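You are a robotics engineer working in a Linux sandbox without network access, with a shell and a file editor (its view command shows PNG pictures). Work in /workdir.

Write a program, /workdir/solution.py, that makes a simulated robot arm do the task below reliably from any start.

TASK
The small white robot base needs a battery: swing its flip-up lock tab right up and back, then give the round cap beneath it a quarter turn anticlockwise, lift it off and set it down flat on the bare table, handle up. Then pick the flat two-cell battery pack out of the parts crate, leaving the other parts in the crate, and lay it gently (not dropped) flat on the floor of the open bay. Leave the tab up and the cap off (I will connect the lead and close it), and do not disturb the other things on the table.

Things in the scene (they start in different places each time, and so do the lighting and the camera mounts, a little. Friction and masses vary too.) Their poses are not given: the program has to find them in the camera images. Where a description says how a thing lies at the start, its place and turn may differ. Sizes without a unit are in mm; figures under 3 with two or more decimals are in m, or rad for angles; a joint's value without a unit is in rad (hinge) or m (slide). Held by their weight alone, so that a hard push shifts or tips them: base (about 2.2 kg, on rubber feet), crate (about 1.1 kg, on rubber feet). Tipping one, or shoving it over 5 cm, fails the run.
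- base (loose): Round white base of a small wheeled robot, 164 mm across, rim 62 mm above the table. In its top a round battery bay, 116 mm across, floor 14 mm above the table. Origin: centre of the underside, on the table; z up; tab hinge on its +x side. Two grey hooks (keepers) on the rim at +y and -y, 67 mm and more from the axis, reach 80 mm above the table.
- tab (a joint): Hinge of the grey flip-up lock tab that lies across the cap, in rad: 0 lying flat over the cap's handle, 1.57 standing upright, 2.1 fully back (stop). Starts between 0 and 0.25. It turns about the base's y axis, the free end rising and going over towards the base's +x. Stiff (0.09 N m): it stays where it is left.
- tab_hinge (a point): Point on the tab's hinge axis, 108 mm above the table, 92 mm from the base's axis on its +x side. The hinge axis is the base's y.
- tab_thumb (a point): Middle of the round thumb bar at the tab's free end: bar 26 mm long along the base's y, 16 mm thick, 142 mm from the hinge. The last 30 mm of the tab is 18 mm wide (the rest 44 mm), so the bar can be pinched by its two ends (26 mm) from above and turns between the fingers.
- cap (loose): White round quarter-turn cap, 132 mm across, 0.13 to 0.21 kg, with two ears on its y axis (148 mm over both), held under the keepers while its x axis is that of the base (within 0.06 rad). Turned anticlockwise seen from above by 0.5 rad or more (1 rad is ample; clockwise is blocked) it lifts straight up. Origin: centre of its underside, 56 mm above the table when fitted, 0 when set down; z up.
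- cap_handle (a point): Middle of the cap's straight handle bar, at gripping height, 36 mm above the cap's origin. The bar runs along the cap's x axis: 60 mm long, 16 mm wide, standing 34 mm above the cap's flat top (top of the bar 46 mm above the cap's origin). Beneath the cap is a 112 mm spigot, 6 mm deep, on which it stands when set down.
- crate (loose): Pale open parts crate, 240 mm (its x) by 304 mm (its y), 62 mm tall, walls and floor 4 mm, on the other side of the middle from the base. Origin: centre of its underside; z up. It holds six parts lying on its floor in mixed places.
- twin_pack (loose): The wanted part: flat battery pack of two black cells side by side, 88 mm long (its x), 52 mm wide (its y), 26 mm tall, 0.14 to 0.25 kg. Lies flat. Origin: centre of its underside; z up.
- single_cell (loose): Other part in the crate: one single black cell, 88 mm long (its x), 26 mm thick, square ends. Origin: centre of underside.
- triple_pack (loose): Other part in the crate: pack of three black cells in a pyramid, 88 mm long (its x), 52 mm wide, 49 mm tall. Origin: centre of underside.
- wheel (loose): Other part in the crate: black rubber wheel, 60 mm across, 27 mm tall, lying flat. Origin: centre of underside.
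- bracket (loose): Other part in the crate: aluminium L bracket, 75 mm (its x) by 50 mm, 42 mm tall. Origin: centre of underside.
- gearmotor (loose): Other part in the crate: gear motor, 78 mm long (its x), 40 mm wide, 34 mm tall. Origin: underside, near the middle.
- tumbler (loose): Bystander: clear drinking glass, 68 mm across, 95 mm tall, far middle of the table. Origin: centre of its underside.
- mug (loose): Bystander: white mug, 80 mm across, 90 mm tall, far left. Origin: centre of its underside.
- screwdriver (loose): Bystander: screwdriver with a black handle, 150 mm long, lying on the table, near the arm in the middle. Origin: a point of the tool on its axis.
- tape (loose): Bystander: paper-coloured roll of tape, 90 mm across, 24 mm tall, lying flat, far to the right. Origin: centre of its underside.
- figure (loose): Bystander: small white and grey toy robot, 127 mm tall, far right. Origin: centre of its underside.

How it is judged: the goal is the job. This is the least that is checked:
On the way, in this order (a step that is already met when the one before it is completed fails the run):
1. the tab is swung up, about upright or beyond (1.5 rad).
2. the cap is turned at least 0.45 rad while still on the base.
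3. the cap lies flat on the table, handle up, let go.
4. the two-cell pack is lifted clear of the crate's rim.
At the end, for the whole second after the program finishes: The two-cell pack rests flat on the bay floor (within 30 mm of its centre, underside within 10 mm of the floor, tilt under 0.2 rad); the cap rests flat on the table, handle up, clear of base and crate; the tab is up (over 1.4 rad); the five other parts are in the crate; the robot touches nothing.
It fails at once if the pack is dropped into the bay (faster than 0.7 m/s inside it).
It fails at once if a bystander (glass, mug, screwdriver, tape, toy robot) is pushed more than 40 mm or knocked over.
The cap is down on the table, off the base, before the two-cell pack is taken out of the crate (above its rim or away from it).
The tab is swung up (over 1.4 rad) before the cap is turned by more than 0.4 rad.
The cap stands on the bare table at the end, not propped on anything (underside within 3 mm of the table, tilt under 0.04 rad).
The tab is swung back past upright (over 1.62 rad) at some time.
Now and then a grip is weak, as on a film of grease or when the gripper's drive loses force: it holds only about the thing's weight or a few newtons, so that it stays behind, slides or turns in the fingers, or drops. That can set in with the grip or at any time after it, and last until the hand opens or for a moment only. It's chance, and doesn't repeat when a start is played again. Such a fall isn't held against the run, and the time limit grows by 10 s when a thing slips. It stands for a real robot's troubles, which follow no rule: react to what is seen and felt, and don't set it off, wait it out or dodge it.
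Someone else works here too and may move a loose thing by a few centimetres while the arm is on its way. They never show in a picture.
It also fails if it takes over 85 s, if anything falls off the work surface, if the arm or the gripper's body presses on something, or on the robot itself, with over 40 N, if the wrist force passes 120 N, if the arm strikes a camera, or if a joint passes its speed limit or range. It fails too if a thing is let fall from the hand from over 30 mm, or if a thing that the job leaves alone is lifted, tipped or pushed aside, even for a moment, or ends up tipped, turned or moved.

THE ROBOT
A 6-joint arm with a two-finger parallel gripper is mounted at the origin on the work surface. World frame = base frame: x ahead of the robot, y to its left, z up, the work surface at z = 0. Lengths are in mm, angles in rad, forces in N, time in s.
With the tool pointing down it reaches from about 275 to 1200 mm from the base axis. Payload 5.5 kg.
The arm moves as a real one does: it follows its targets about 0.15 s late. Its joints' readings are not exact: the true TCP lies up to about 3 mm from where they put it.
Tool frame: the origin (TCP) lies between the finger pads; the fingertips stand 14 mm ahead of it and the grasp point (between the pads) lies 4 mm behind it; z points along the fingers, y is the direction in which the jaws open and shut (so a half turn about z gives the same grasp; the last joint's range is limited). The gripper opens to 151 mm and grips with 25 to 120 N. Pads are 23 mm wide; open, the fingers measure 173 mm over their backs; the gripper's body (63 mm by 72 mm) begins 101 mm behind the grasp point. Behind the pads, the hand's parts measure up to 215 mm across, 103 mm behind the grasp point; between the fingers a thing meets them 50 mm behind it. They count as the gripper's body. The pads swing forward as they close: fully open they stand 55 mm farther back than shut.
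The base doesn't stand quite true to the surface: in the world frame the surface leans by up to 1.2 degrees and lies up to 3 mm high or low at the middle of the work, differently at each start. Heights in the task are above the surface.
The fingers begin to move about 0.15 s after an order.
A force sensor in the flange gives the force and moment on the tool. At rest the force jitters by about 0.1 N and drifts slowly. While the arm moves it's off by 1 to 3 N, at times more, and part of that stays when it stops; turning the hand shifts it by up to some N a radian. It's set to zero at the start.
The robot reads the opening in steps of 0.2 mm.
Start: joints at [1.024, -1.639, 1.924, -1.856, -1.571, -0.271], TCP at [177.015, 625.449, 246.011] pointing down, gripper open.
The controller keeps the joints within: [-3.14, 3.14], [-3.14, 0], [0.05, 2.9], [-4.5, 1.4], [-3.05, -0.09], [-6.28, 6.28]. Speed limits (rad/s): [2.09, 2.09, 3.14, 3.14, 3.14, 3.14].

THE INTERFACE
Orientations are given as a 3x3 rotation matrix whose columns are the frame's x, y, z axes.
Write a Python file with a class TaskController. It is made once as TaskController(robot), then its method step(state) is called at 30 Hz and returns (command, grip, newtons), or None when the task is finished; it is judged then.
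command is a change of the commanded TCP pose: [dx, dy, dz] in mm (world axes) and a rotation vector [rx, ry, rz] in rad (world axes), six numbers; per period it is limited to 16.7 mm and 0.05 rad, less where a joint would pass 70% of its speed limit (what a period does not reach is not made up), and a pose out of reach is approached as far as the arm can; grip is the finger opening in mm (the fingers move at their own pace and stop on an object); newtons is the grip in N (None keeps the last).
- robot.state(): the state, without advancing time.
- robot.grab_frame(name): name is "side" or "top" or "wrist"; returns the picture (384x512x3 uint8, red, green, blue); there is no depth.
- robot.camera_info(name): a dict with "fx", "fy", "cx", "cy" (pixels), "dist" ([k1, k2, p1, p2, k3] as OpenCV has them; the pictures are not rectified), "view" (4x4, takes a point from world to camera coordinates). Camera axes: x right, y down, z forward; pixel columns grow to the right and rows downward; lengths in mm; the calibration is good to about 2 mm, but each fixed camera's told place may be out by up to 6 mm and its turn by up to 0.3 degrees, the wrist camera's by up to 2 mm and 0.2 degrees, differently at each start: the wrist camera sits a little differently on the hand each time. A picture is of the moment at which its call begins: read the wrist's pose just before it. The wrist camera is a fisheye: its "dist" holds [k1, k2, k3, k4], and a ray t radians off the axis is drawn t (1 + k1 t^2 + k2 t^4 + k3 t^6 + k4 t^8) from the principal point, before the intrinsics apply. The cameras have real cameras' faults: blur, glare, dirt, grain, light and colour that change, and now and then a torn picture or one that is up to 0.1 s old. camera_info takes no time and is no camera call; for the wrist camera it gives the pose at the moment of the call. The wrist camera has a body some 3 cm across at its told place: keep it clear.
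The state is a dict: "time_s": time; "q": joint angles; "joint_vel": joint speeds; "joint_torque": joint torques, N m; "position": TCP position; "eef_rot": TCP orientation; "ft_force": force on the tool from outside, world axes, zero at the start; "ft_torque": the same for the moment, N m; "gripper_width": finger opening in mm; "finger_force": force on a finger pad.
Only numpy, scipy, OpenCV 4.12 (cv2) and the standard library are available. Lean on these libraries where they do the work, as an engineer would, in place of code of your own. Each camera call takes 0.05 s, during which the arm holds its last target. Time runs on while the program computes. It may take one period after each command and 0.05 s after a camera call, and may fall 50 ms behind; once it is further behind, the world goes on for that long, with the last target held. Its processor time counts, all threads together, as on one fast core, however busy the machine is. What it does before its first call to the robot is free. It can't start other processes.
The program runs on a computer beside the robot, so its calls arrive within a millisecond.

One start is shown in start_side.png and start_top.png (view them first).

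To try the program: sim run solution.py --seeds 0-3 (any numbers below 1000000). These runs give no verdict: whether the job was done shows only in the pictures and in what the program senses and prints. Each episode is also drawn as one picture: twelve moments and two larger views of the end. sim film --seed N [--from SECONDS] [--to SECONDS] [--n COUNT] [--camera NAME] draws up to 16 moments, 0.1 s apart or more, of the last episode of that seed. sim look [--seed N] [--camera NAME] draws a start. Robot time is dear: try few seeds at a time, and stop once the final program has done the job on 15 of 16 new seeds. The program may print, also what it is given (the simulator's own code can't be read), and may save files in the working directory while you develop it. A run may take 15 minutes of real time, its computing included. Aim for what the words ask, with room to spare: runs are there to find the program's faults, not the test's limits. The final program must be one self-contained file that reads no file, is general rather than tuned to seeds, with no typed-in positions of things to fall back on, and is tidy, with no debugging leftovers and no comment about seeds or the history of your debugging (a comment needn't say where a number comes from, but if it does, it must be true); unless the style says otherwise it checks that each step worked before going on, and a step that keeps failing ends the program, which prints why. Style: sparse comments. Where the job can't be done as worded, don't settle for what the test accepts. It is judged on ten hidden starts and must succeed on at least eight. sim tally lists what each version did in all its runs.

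View /workdir/start_side.png

View /workdir/start_top.png

```bash
cd /workdir; ls -la; sim --help; nproc; python3 -c "import cv2,scipy,numpy;print(cv2.__version__,scipy.__version__,numpy.__version__)"
```

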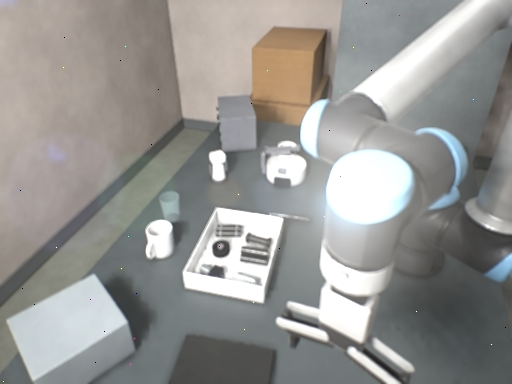

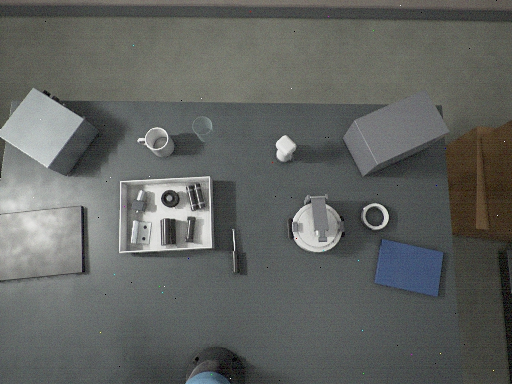

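```text
total 556
drwxr-xr-x  3 agent agent   4096 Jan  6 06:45 .
drwxr-xr-x 23 root  root    4096 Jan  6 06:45 ..
drwxr-xr-x  2 agent agent   4096 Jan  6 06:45 pics
-rw-r--r--  1 agent agent 194324 Jan  1  1970 start_side.png
-rw-r--r--  1 agent agent 358245 Jan  1  1970 start_top.png
usage: sim [-h] {run,look,film,tally} ...

positional arguments:
  {run,look,film,tally}

options:
  -h, --help            show this help message and exit
4
4.12.0 1.16.1 2.3.5
```

```bash
cd /workdir; for c in run look film tally; do sim $c --help; done; ls pics; for s in 0 1 2 3 4 5; do sim look --seed $s --camera top; done; sim look --seed 0 --camera wrist
```

```text
usage: sim run [-h] [--seeds SEEDS] [--film] program

positional arguments:
  program

options:
  -h, --help     show this help message and exit
  --seeds SEEDS
  --film
usage: sim look [-h] [--seed SEED] [--camera CAMERA]

options:
  -h, --help       show this help message and exit
  --seed SEED
  --camera CAMERA
usage: sim film [-h] [--seed SEED] [--from START] [--to STOP] [--n N]
                [--camera CAMERA]

options:
  -h, --help       show this help message and exit
  --seed SEED
  --from START
  --to STOP
  --n N
  --camera CAMERA
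usage: sim tally [-h] [program]

positional arguments:
  program

options:
  -h, --help  show this help message and exit
picture: /workdir/pics/look_1.png
picture: /workdir/pics/look_2.png
picture: /workdir/pics/look_3.png
picture: /workdir/pics/look_4.png
picture: /workdir/pics/look_5.png
picture: /workdir/pics/look_6.png
picture: /workdir/pics/look_7.png
```

```bash
cd /workdir; python3 -c "
import cv2,numpy as np
ims=[cv2.imread(f'pics/look_{i}.png') for i in range(1,8)]
print([i.shape for i in ims])
cv2.imwrite('m.png',np.vstack([np.hstack(ims[0:3]),np.hstack(ims[3:6])]))"
```

View /workdir/m.png

View /workdir/pics/look_7.png

```text
[(384, 512, 3), (384, 512, 3), (384, 512, 3), (384, 512, 3), (384, 512, 3), (384, 512, 3), (384, 512, 3)]
```

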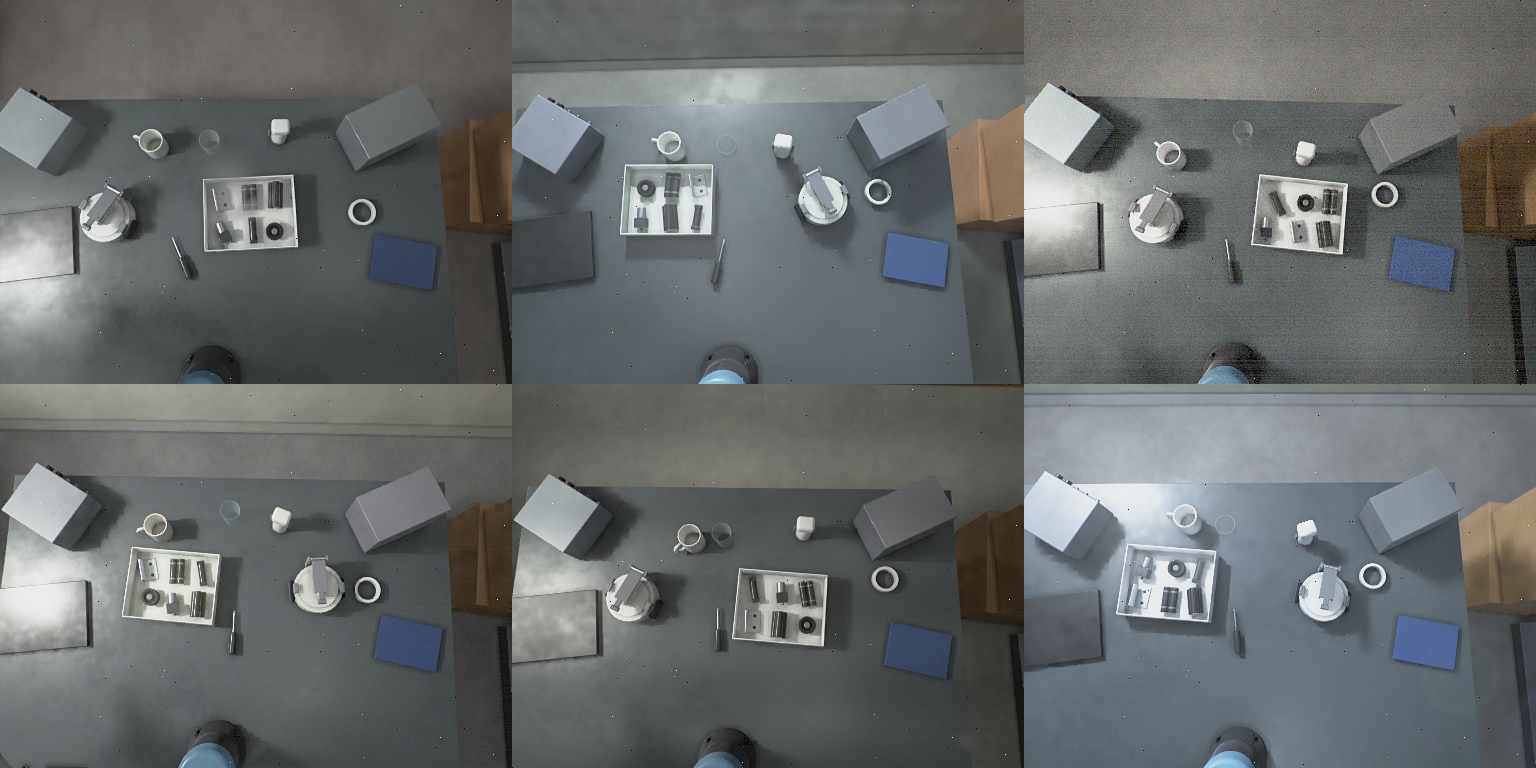

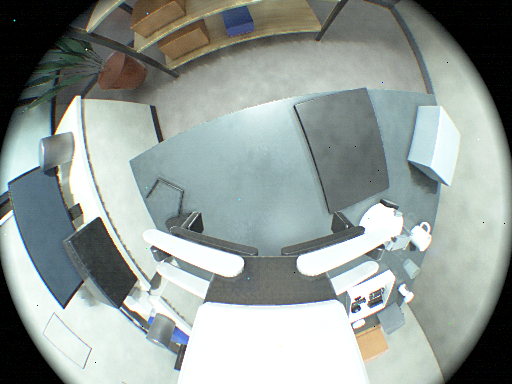

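```bash
cd /workdir; mkdir -p d; cat > p0.py <<'E'
import numpy as np, pickle, time, os
np.set_printoptions(precision=4,suppress=True)
class TaskController:
    def __init__(s,r):
        s.r=r; s.n=0
    def step(s,st):
        if s.n==0:
            print(st)
            for c in ('top','side','wrist'):
                print(c,s.r.camera_info(c))
            T=np.eye(4);T[:3,:3]=st['eef_rot'];T[:3,3]=st['position']
            print(np.linalg.inv(T)@np.linalg.inv(s.r.camera_info('wrist')['view']))
            d={c:([s.r.grab_frame(c) for _ in range(3)],s.r.camera_info(c)) for c in ('top','side','wrist')}
            print(os.getcwd(),s.r.state()['time_s'])
            pickle.dump(d,open('d/start_%d.pkl'%len(os.listdir('d')),'wb'))
        s.n+=1
        return None
E
sim run p0.py --seeds 0-1; ls d pics
```

```text
seed 0: ran (1.75 s)
  peaks (forces smoothed over 0.04 s; joint_speed as a share of its limit): {'wrist_N': 0.05, 'joint_speed': 0.0}
  printed:
    {'time_s': 0.0, 'q': array([ 1.024 , -1.6387,  1.9242, -1.8563, -1.5708, -0.2711]), 'joint_vel': array([ 0.0014, -0.0008, -0.0034, -0.0012, -0.0026,  0.0001]), 'joint_torque': array([  0.0545, -41.5031, -46.9998,  -4.4815,  -0.0288,   0.0023]), 'position': array([177.0153, 625.4183, 245.9864]), 'eef_rot': array([[ 0.2723,  0.9622, -0.    ],
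           [ 0.9622, -0.2723, -0.    ],
           [-0.    , -0.    , -1.    ]]), 'ft_force': array([0., 0., 0.]), 'ft_torque': array([-0.    , -0.0007,  0.0004]), 'finger_force': 0.0, 'gripper_width': 150.79000000000002}
    top {'fx': 369.616, 'fy': 369.728, 'cx': 258.42266666666666, 'cy': 193.20133333333334, 'dist': array([ 0.0059, -0.0444, -0.0001, -0.0001,  0.03  ]), 'view': array([[  -0.0073,   -0.9999,   -0.0095, -149.3502],
           [  -0.9847,    0.0088,   -0.1741,  593.5202],
           [   0.1742,    0.008 ,   -0.9847, 1191.4942],
           [   0.    ,    0.    ,    0.    ,    1.    ]])}
    side {'fx': 389.84000000000003, 'fy': 389.84000000000003, 'cx': 249.34, 'cy': 167.74, 'dist': array([ 0.16, -0.22,  0.  ,  0.  ,  0.  ]), 'view': array([[  -0.948 ,   -0.3179,    0.0135,  502.2184],
           [  -0.1853,    0.5169,   -0.8357,  274.3731],
           [   0.2587,   -0.7948,   -0.5489, 1255.3336],
           [   0.    ,    0.    ,    0.    ,    1.    ]])}
    wrist {'fx': 171.144, 'fy': 171.448, 'cx': 264.756, 'cy': 194.716, 'dist': array([-0.0184, -0.0065,  0.0014, -0.0001]), 'view': array([[  0.9619,  -0.2734,  -0.0006,   3.9455],
           [ -0.2578,  -0.9079,   0.3304, 546.9502],
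           [ -0.0909,  -0.3177,  -0.9438, 672.9726],
           [  0.    ,   0.    ,   0.    ,   1.    ]])}
    [[  -0.0012   -0.9438   -0.3304   88.603 ]
     [   1.       -0.0009   -0.001    -2.8339]
     [   0.0006   -0.3304    0.9438 -208.4703]
     [   0.        0.        0.        1.    ]]
    /workdir 0.45
seed 1: ran (1.75 s)
  peaks (forces smoothed over 0.04 s; joint_speed as a share of its limit): {'wrist_N': 0.06, 'joint_speed': 0.0}
  printed:
    {'time_s': 0.0, 'q': array([ 1.024 , -1.6387,  1.9242, -1.8563, -1.5708, -0.271 ]), 'joint_vel': array([-0.0005,  0.0007, -0.0028,  0.0002,  0.003 ,  0.0024]), 'joint_torque': array([ -0.8951, -39.9401, -47.2913,  -4.5398,  -0.0466,   0.005 ]), 'position': array([177.0126, 625.4564, 246.0009]), 'eef_rot': array([[ 0.2723,  0.9622, -0.    ],
           [ 0.9622, -0.2723,  0.    ],
           [ 0.    , -0.    , -1.    ]]), 'ft_force': array([0., 0., 0.]), 'ft_torque': array([0.0079, 0.0053, 0.003 ]), 'finger_force': 0.0, 'gripper_width': 150.79000000000002}
    top {'fx': 369.616, 'fy': 369.728, 'cx': 258.42266666666666, 'cy': 193.20133333333334, 'dist': array([ 0.0059, -0.0444, -0.0001, -0.0001,  0.03  ]), 'view': array([[  -0.0199,   -0.9998,   -0.0031, -126.3586],
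           [  -0.9859,    0.0202,   -0.1662,  592.2748],
           [   0.1662,   -0.0002,   -0.9861, 1215.8088],
           [   0.    ,    0.    ,    0.    ,    1.    ]])}
    side {'fx': 389.84000000000003, 'fy': 389.84000000000003, 'cx': 249.34, 'cy': 167.74, 'dist': array([ 0.16, -0.22,  0.  ,  0.  ,  0.  ]), 'view': array([[  -0.9561,   -0.293 ,   -0.002 ,  513.959 ],
           [  -0.159 ,    0.5244,   -0.8365,  253.8563],
           [   0.2462,   -0.7995,   -0.548 , 1280.2545],
           [   0.    ,    0.    ,    0.    ,    1.    ]])}
    wrist {'fx': 171.144, 'fy': 171.448, 'cx': 264.756, 'cy': 194.716, 'dist': array([-0.0184, -0.0065,  0.0014, -0.0001]), 'view': array([[  0.9619,  -0.2734,  -0.0006,   3.9471],
           [ -0.2578,  -0.9079,   0.3304, 546.9502],
           [ -0.0909,  -0.3177,  -0.9438, 672.9736],
           [  0.    ,   0.    ,   0.    ,   1.    ]])}
    [[  -0.0011   -0.9438   -0.3304   88.5765]
     [   1.       -0.0008   -0.001    -2.826 ]
     [   0.0006   -0.3304    0.9438 -208.453 ]
     [   0.        0.        0.        1.    ]]
    /workdir 0.45
2 run
d:
start_0.pkl
start_1.pkl

pics:
look_1.png
look_2.png
look_3.png
look_4.png
look_5.png
look_6.png
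look_7.png
```

```bash
cd /workdir; cat > t0.py <<'E'
import pickle,numpy as np,cv2
def proj(info,P,fish=False):
    V=info['view'];pc=P@V[:3,:3].T+V[:3,3]
    x=pc[...,0]/pc[...,2];y=pc[...,1]/pc[...,2];k1,k2,p1,p2,k3=info['dist'];r=x*x+y*y
    f=1+r*(k1+r*(k2+r*k3))
    return np.stack([info['fx']*(x*f+2*p1*x*y+p2*(r+2*x*x))+info['cx'],info['fy']*(y*f+p1*(r+2*y*y)+2*p2*x*y)+info['cy']],-1)
out=[]
for i in range(2):
    d=pickle.load(open(f'd/start_{i}.pkl','rb'));ims,info=d['top']
    X,Y=np.meshgrid(np.arange(900,100,-1.),np.arange(700,-700,-1.),indexing='ij')
    uv=proj(info,np.stack([X,Y,X*0+62],-1)).astype(np.float32)
    o=cv2.remap(np.median(ims,0).astype(np.uint8),uv[...,0],uv[...,1],cv2.INTER_CUBIC)[...,::-1].copy()
    o[::100,::4]=(0,255,255);o[::4,::100]=(0,255,255)
    out.append(o);print(np.linalg.inv(info['view'])[:3,3],np.linalg.inv(d['side'][1]['view'])[:3,3])
cv2.imwrite('m.png',np.vstack(out))
E
python3 t0.py
```

View /workdir/m.png

```text
[ 379.29377556 -137.97128449 1296.93761929] [ 216.59362118 1040.99419037  914.91349376]
[ 375.78031005 -164.15973815 1275.17483145] [ 202.2231992  1015.58994135  911.61901177]
```

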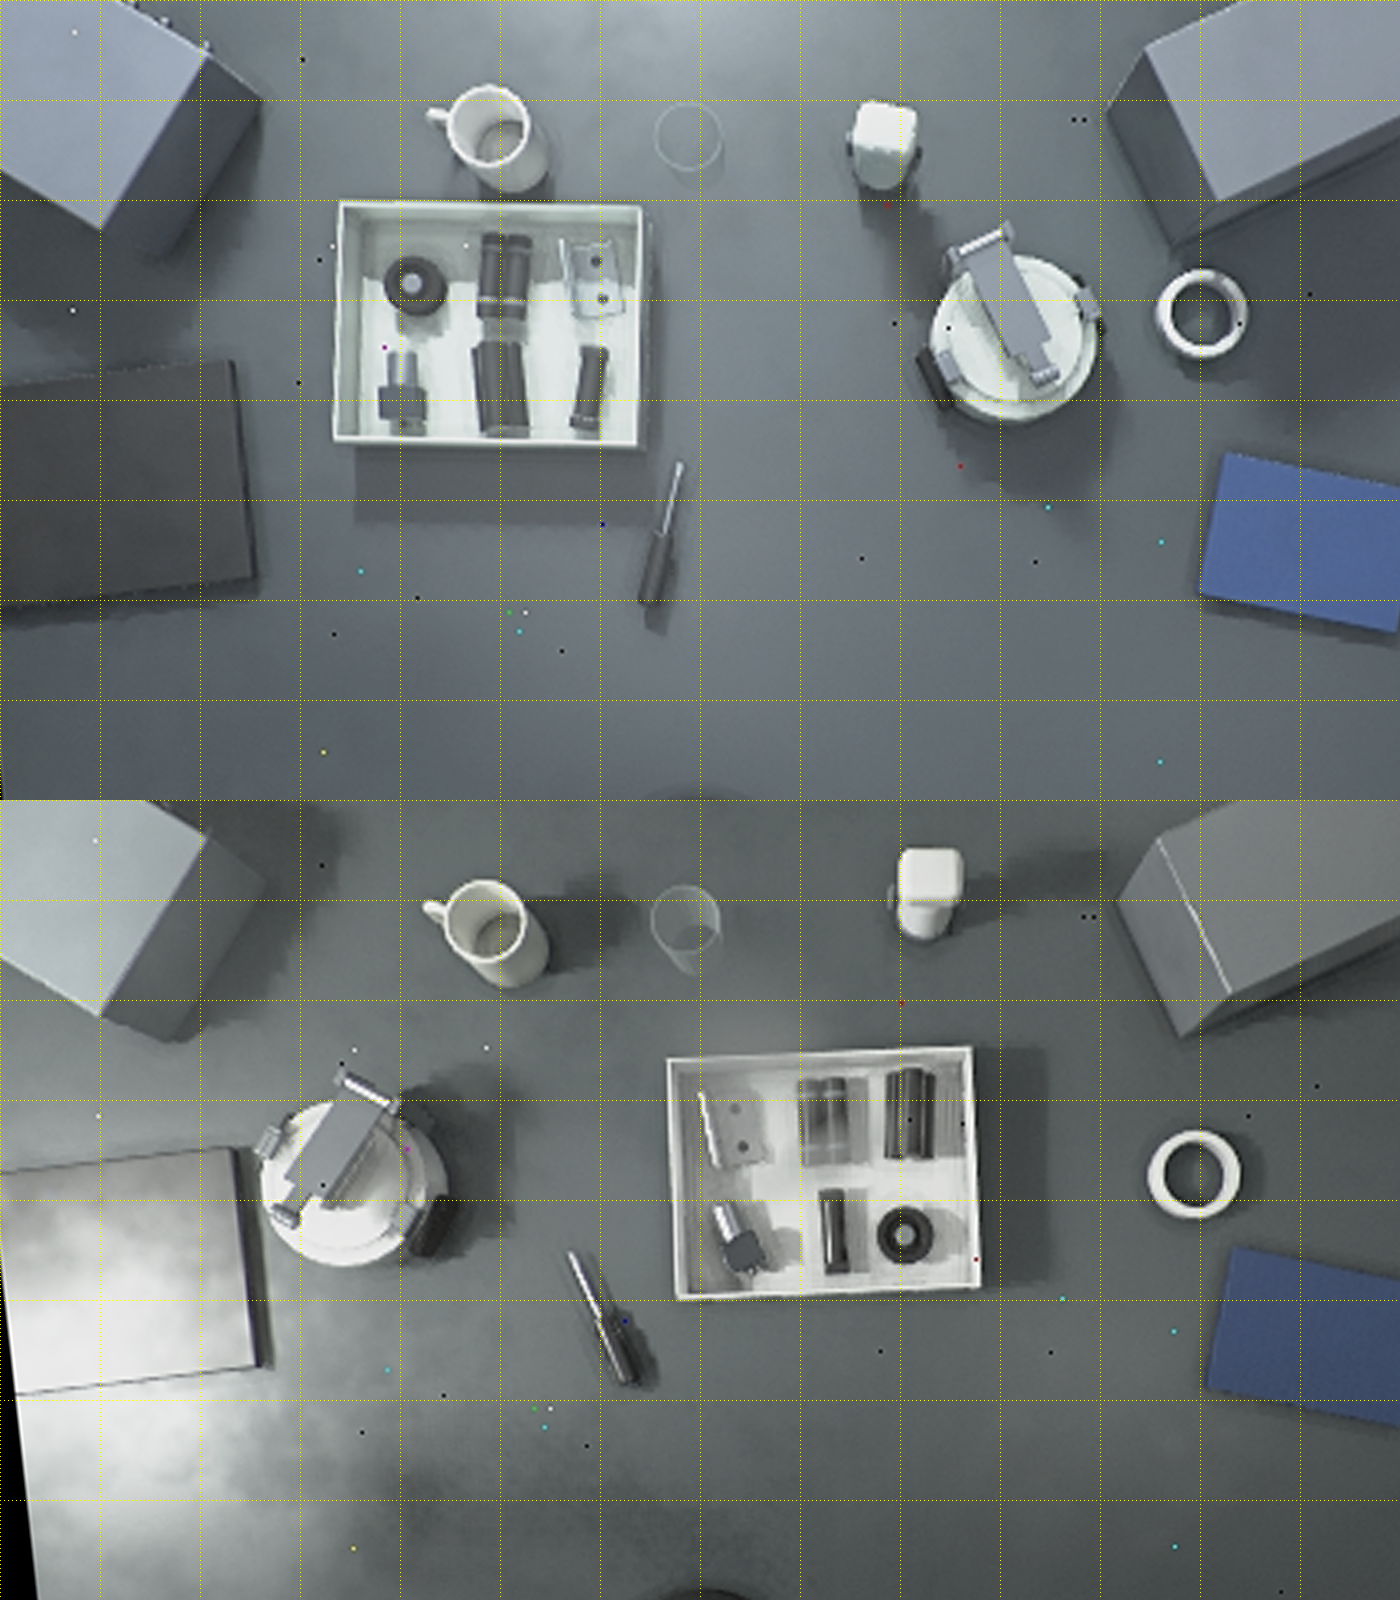

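```bash
cd /workdir; cat > lib.py <<'E'
import numpy as np, cv2, pickle
from scipy.spatial.transform import Rotation as Rot
cv2.setNumThreads(1)
DT=1/30
def project(info,P):
    V=info['view'];pc=P@V[:3,:3].T+V[:3,3];k=info['dist']
    if len(k)==4:
        r=np.hypot(pc[...,0],pc[...,1])+1e-9;t=np.arctan2(r,pc[...,2]);t2=t*t
        s=t*(1+t2*(k[0]+t2*(k[1]+t2*(k[2]+t2*k[3]))))/r
        u,v=pc[...,0]*s,pc[...,1]*s
    else:
        x=pc[...,0]/pc[...,2];y=pc[...,1]/pc[...,2];k1,k2,p1,p2,k3=k;r=x*x+y*y
        f=1+r*(k1+r*(k2+r*k3))
        u,v=x*f+2*p1*x*y+p2*(r+2*x*x),y*f+p1*(r+2*y*y)+2*p2*x*y
    return np.stack([info['fx']*u+info['cx'],info['fy']*v+info['cy']],-1)
def down(yaw):
    c,s=np.cos(yaw),np.sin(yaw)
    return np.array([[c,s,0],[s,-c,0],[0,0,-1.]])
def ortho(im,info,c,z,half,res,yaw=0):
    a,b=np.meshgrid(np.arange(half[0],-half[0],-res),np.arange(half[1],-half[1],-res),indexing='ij')
    P=np.stack([c[0]+a*np.cos(yaw)-b*np.sin(yaw),c[1]+a*np.sin(yaw)+b*np.cos(yaw),a*0+z],-1)
    uv=project(info,P).astype(np.float32)
    return cv2.remap(im,uv[...,0],uv[...,1],cv2.INTER_CUBIC)
class Base:
    def __init__(s,r):
        s.r=r;s.g=None;s.grip=151;s.N=40;s.log=[]
    def step(s,st):
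        s.st=st
        if s.g is None:
            s.p=st['position'].copy();s.yaw=np.arctan2(st['eef_rot'][1,0],st['eef_rot'][0,0]);s.g=s.run()
            s.id='%d'%abs(s.r.camera_info('top')['view'][0,3]*100);print('id',s.id)
        try:c=next(s.g)
        except StopIteration:
            pickle.dump(s.log,open(f'd/{s.name}_{s.id}.pkl','wb'));return None
        return (np.zeros(6) if c is None else c),s.grip,s.N
    def wait(s,t):
        for _ in range(int(t*30)):yield
    def go(s,p,yaw=None,v=300,stop=None):
        p=np.array(p,float);yaw=s.yaw if yaw is None else yaw;p0=s.p.copy();y0=s.yaw
        d=np.linalg.norm(p-p0)
        T=max(1.5*d/v,1.5*abs(yaw-y0)/1.4,np.sqrt(6*d/1500),.1);n=int(T*30)+1
        for i in range(1,n+1):
            u=i/n;u=u*u*(3-2*u);q=p0+(p-p0)*u;y=y0+(yaw-y0)*u
            c=np.r_[q-s.p,0,0,y-s.yaw];s.p=q;s.yaw=y
            yield c
            if stop and stop():return
    def snap(s,tag,cam='wrist',n=1):
        for _ in range(n):
            info=s.r.camera_info(cam);st=s.r.state();s.log.append((tag,s.r.grab_frame(cam),info,st))
E
cat > p1.py <<'E'
import sys;sys.path.insert(0,'/workdir')
exec(open('/workdir/lib.py').read())
np.set_printoptions(precision=2,suppress=True)
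class TaskController(Base):
    name='p1'
    def run(s):
        s.snap('top','top',2)
        left=abs(s.r.camera_info('top')['view'][0,3]+149.35)<1
        B,by,C,cy=((518,348),-.56,(527,-123),.04) if left else ((562,-313),.42,(577,212),0)
        yield from s.go([330,560,430],np.pi/2)
        if left:
          for w in (151,100,66,30,0):
            s.grip=w;yield from s.wait(1.0);s.snap('g%d'%w,'side');s.snap('g%d'%w);print(w,s.st['gripper_width'])
        else:
          yield from s.go([330,300,300],0.5);yield from s.go([330,200,60])
          for w in (0,16,26,52,70,100):
            s.grip=w;t0=s.st['time_s'];yield from s.wait(1.3);f0=s.st['ft_force'].copy()
            yield from s.go([330,200,s.p[2]-5]) 
            yield from s.go([330,200,28]);yield from s.wait(.3);f0=s.st['ft_force'].copy()
            while s.st['ft_force'][2]-f0[2]<4 and s.p[2]>-25:
                s.p[2]-=.4;yield np.array([0,0,-.4,0,0,0])
            print(w,s.st['gripper_width'],s.st['position'],s.p,s.st['ft_force']-f0)
            yield from s.wait(.3);print('   ',s.st['position'],s.st['ft_force']-f0)
            yield from s.go([330,200,40])
          yield from s.go([330,200,260])
        s.grip=151
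        yield from s.go([B[0],B[1],260],by)
        for z,dx,w in ((260,-60,151),(170,-60,151),(150,-50,50)):
            s.grip=w
            yield from s.go([B[0]+dx*np.cos(by),B[1]+dx*np.sin(by),z],by);yield from s.wait(.9);s.snap('b%d'%z);print(s.st['position']-s.p,s.st['q'])
        s.grip=151
        yield from s.go([s.p[0],s.p[1],220])
        yield from s.go([C[0]-60,C[1],220],cy)
        for z,dx,dy in ((200,-60,0),(100,-60,0),(100,0,0)):
            yield from s.go([C[0]+dx,C[1]+dy,z],cy);yield from s.wait(.5);s.snap('c%d'%z)
E
sim run p1.py --seeds 0-1; ls d
```

```text
seed 0: ran (20.87 s)
  peaks (forces smoothed over 0.04 s; joint_speed as a share of its limit): {'wrist_N': 1.87, 'joint_speed': 0.34}
  printed:
    id 14935
    151 150.79000000000002
    100 99.96000000000001
    66 65.96000000000001
    30 29.92
    0 0.0
    [0.   0.05 0.  ] [ 0.39 -1.73  1.98 -1.82 -1.57  0.95]
    [0.   0.02 0.03] [ 0.39 -1.68  2.1  -1.99 -1.57  0.95]
    [0.01 0.05 0.07] [ 0.38 -1.65  2.12 -2.04 -1.57  0.94]
seed 1: stopped at 7.52 s: the force at the wrist passed 120 N (7.52 s)
  peaks (forces smoothed over 0.04 s; joint_speed as a share of its limit): {'wrist_N': 120.39, 'joint_speed': 0.22}
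  printed:
    id 12635
    0 0.0 [330.16 199.95  18.35] [330.  200.   16.4] [-19.    -4.27  40.92]
seed 0 drawn, picture: /workdir/pics/film_4_0.png
seed 1 drawn, picture: /workdir/pics/film_4_1.png
2 run
p1_14935.pkl
start_0.pkl
start_1.pkl
```

```bash
cd /workdir; cat > v.py <<'E'
import pickle,sys,cv2,numpy as np
L=pickle.load(open('d/p1_14935.pkl','rb'))
D={(t,len(i['dist'])):im[...,::-1] for t,im,i,s in L}
cv2.imwrite('m.png',np.vstack([np.hstack([cv2.resize(D[t,4][40:330,110:420],None,fx=2.1,fy=2.1,interpolation=cv2.INTER_CUBIC) for t in r]) for r in (('b260','b170','b150'),('c200','c100','g66'))]))
cv2.imwrite('m2.png',np.vstack([np.hstack([D['g%d'%w,k] for w in (151,66,0)]) for k in (5,4)]))
E
python3 v.py
```

View /workdir/m.png

View /workdir/m2.png

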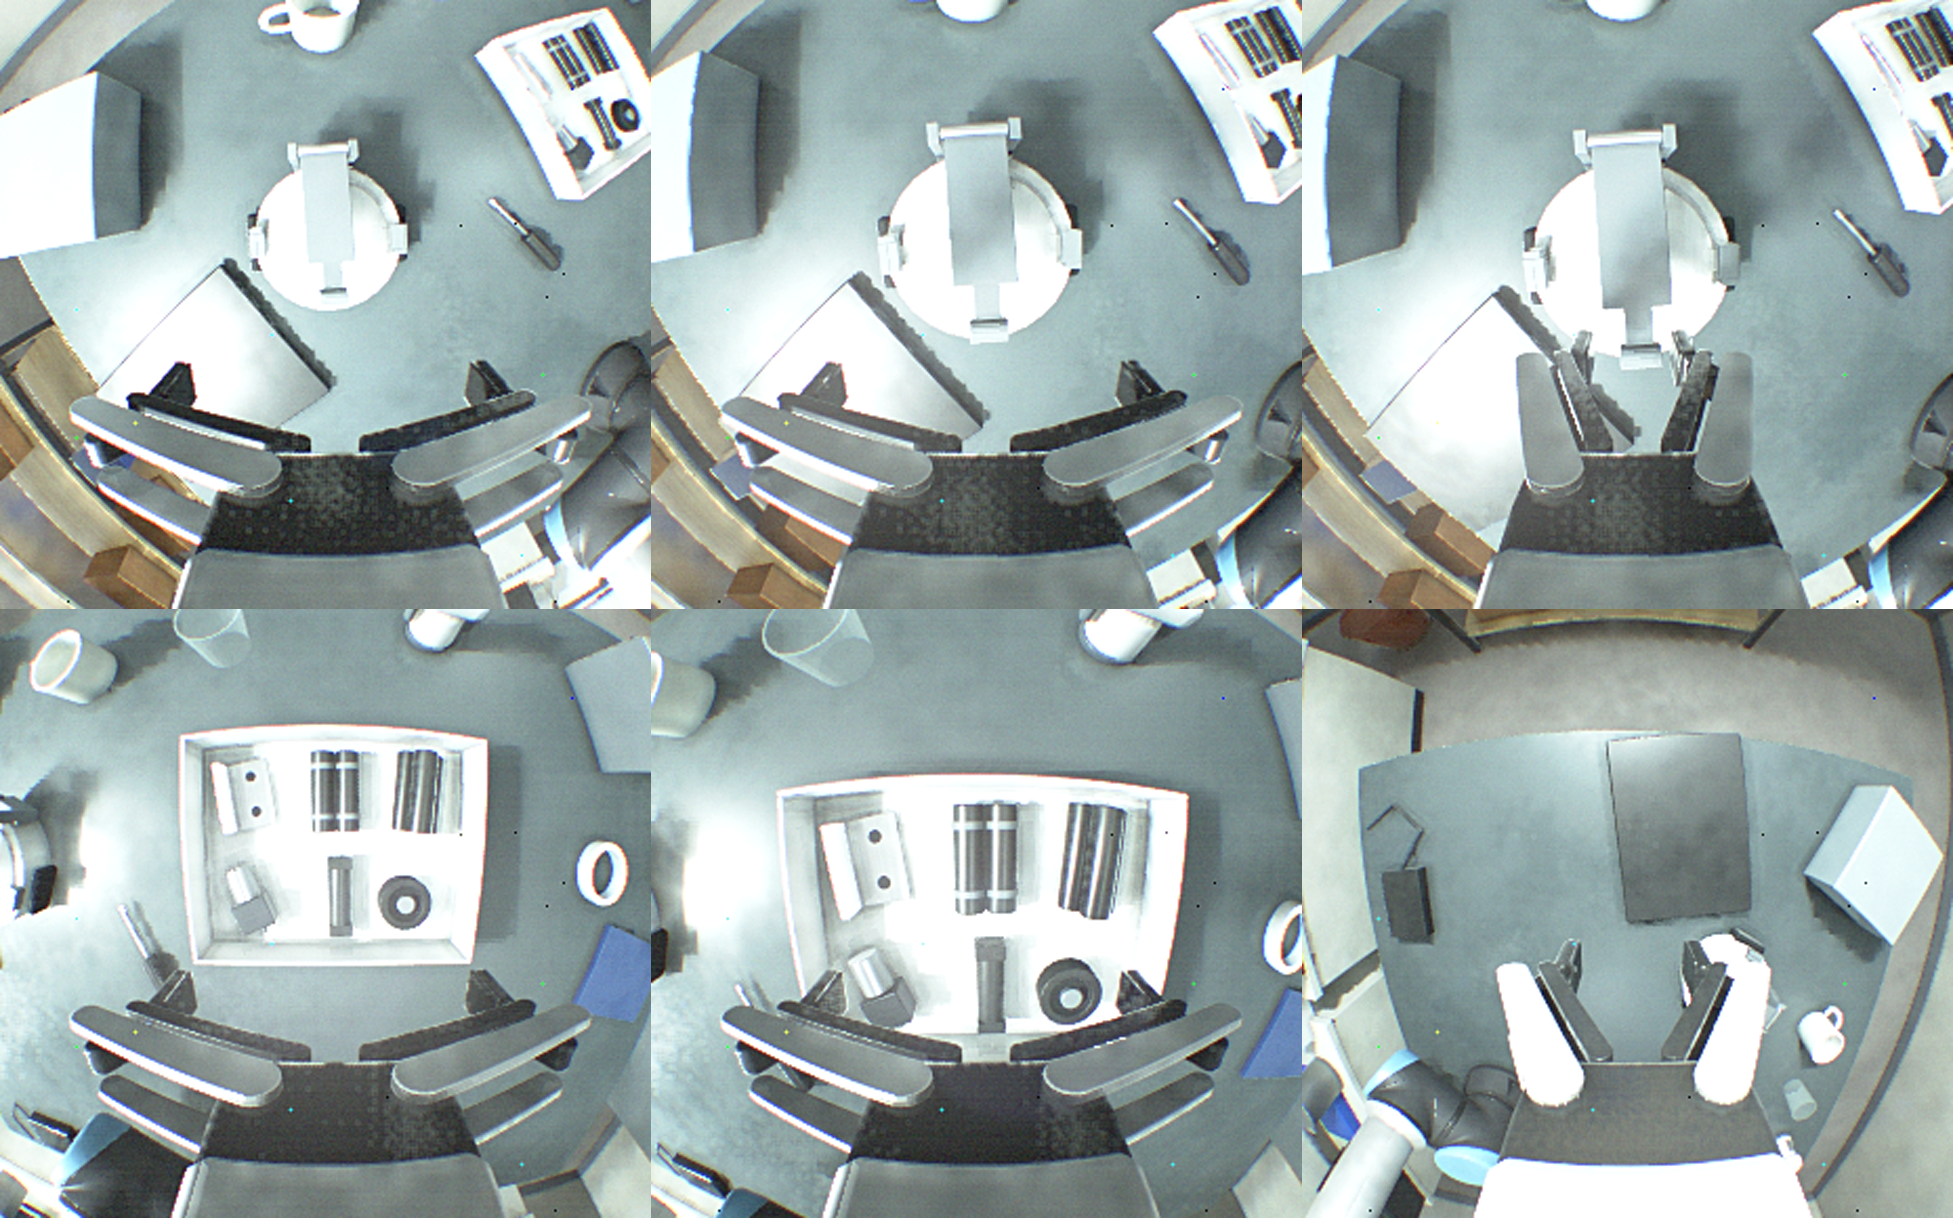

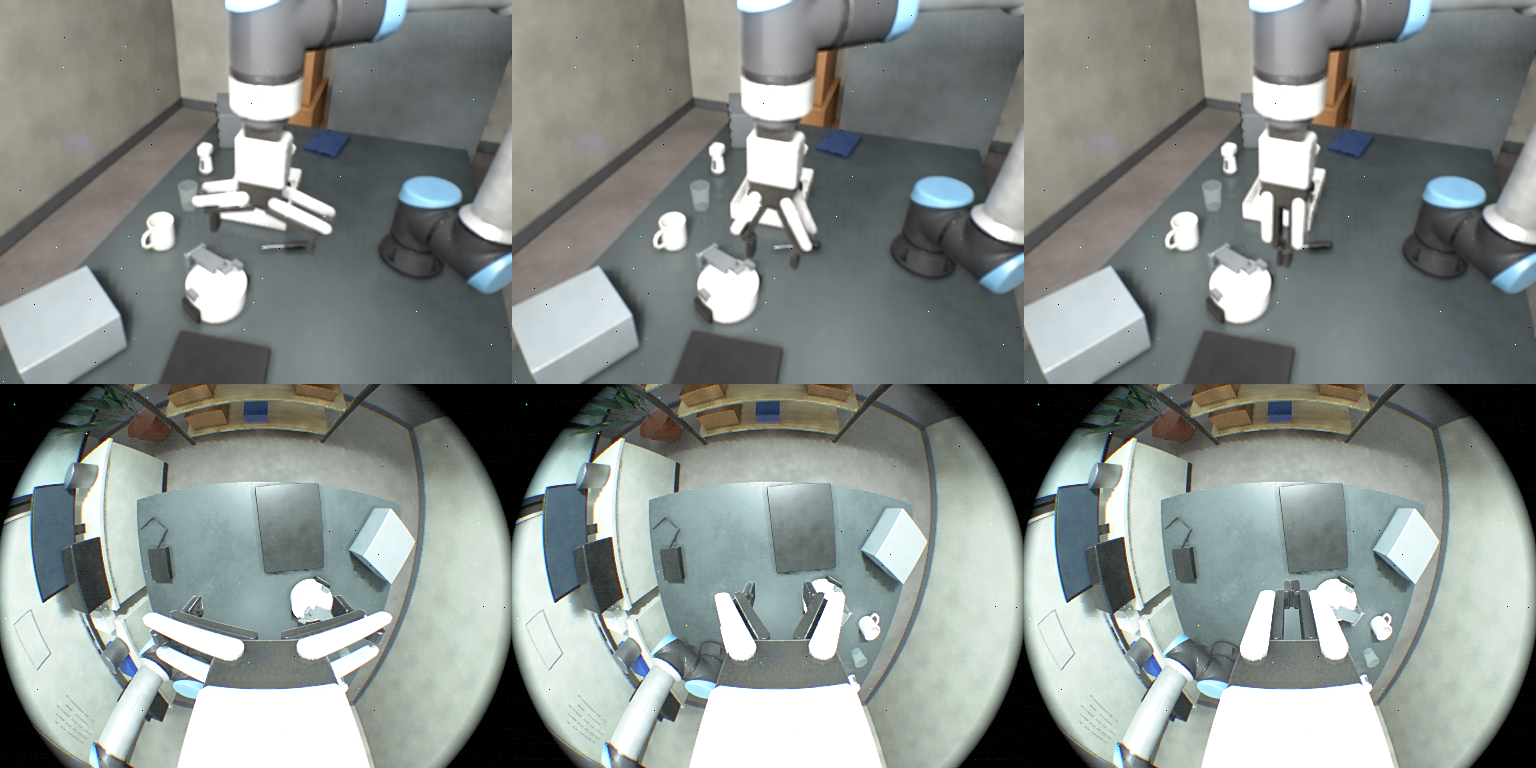

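```bash
cd /workdir; cat > v.py <<'E'
from lib import *
L=pickle.load(open('d/p1_14935.pkl','rb'))
D={t:(im[...,::-1].copy(),i) for t,im,i,s in L}
def o(t,c,z,yaw,h=130):
    a=ortho(*D[t],c,z,(h,h),h/325,yaw);k=int(20*325/h)
    a[325%k::k,::5]=(0,0,255);a[::5,325%k::k]=(0,0,255);a[325,:]=(0,255,0);a[:,325]=(0,255,0);return a
B=(518,348)
cv2.imwrite('m.png',np.vstack([np.hstack([o(t,B,z,-.56) for t in ('b260','b170','b150')]) for z in (62,112)]))
E
python3 v.py
```

View /workdir/m.png

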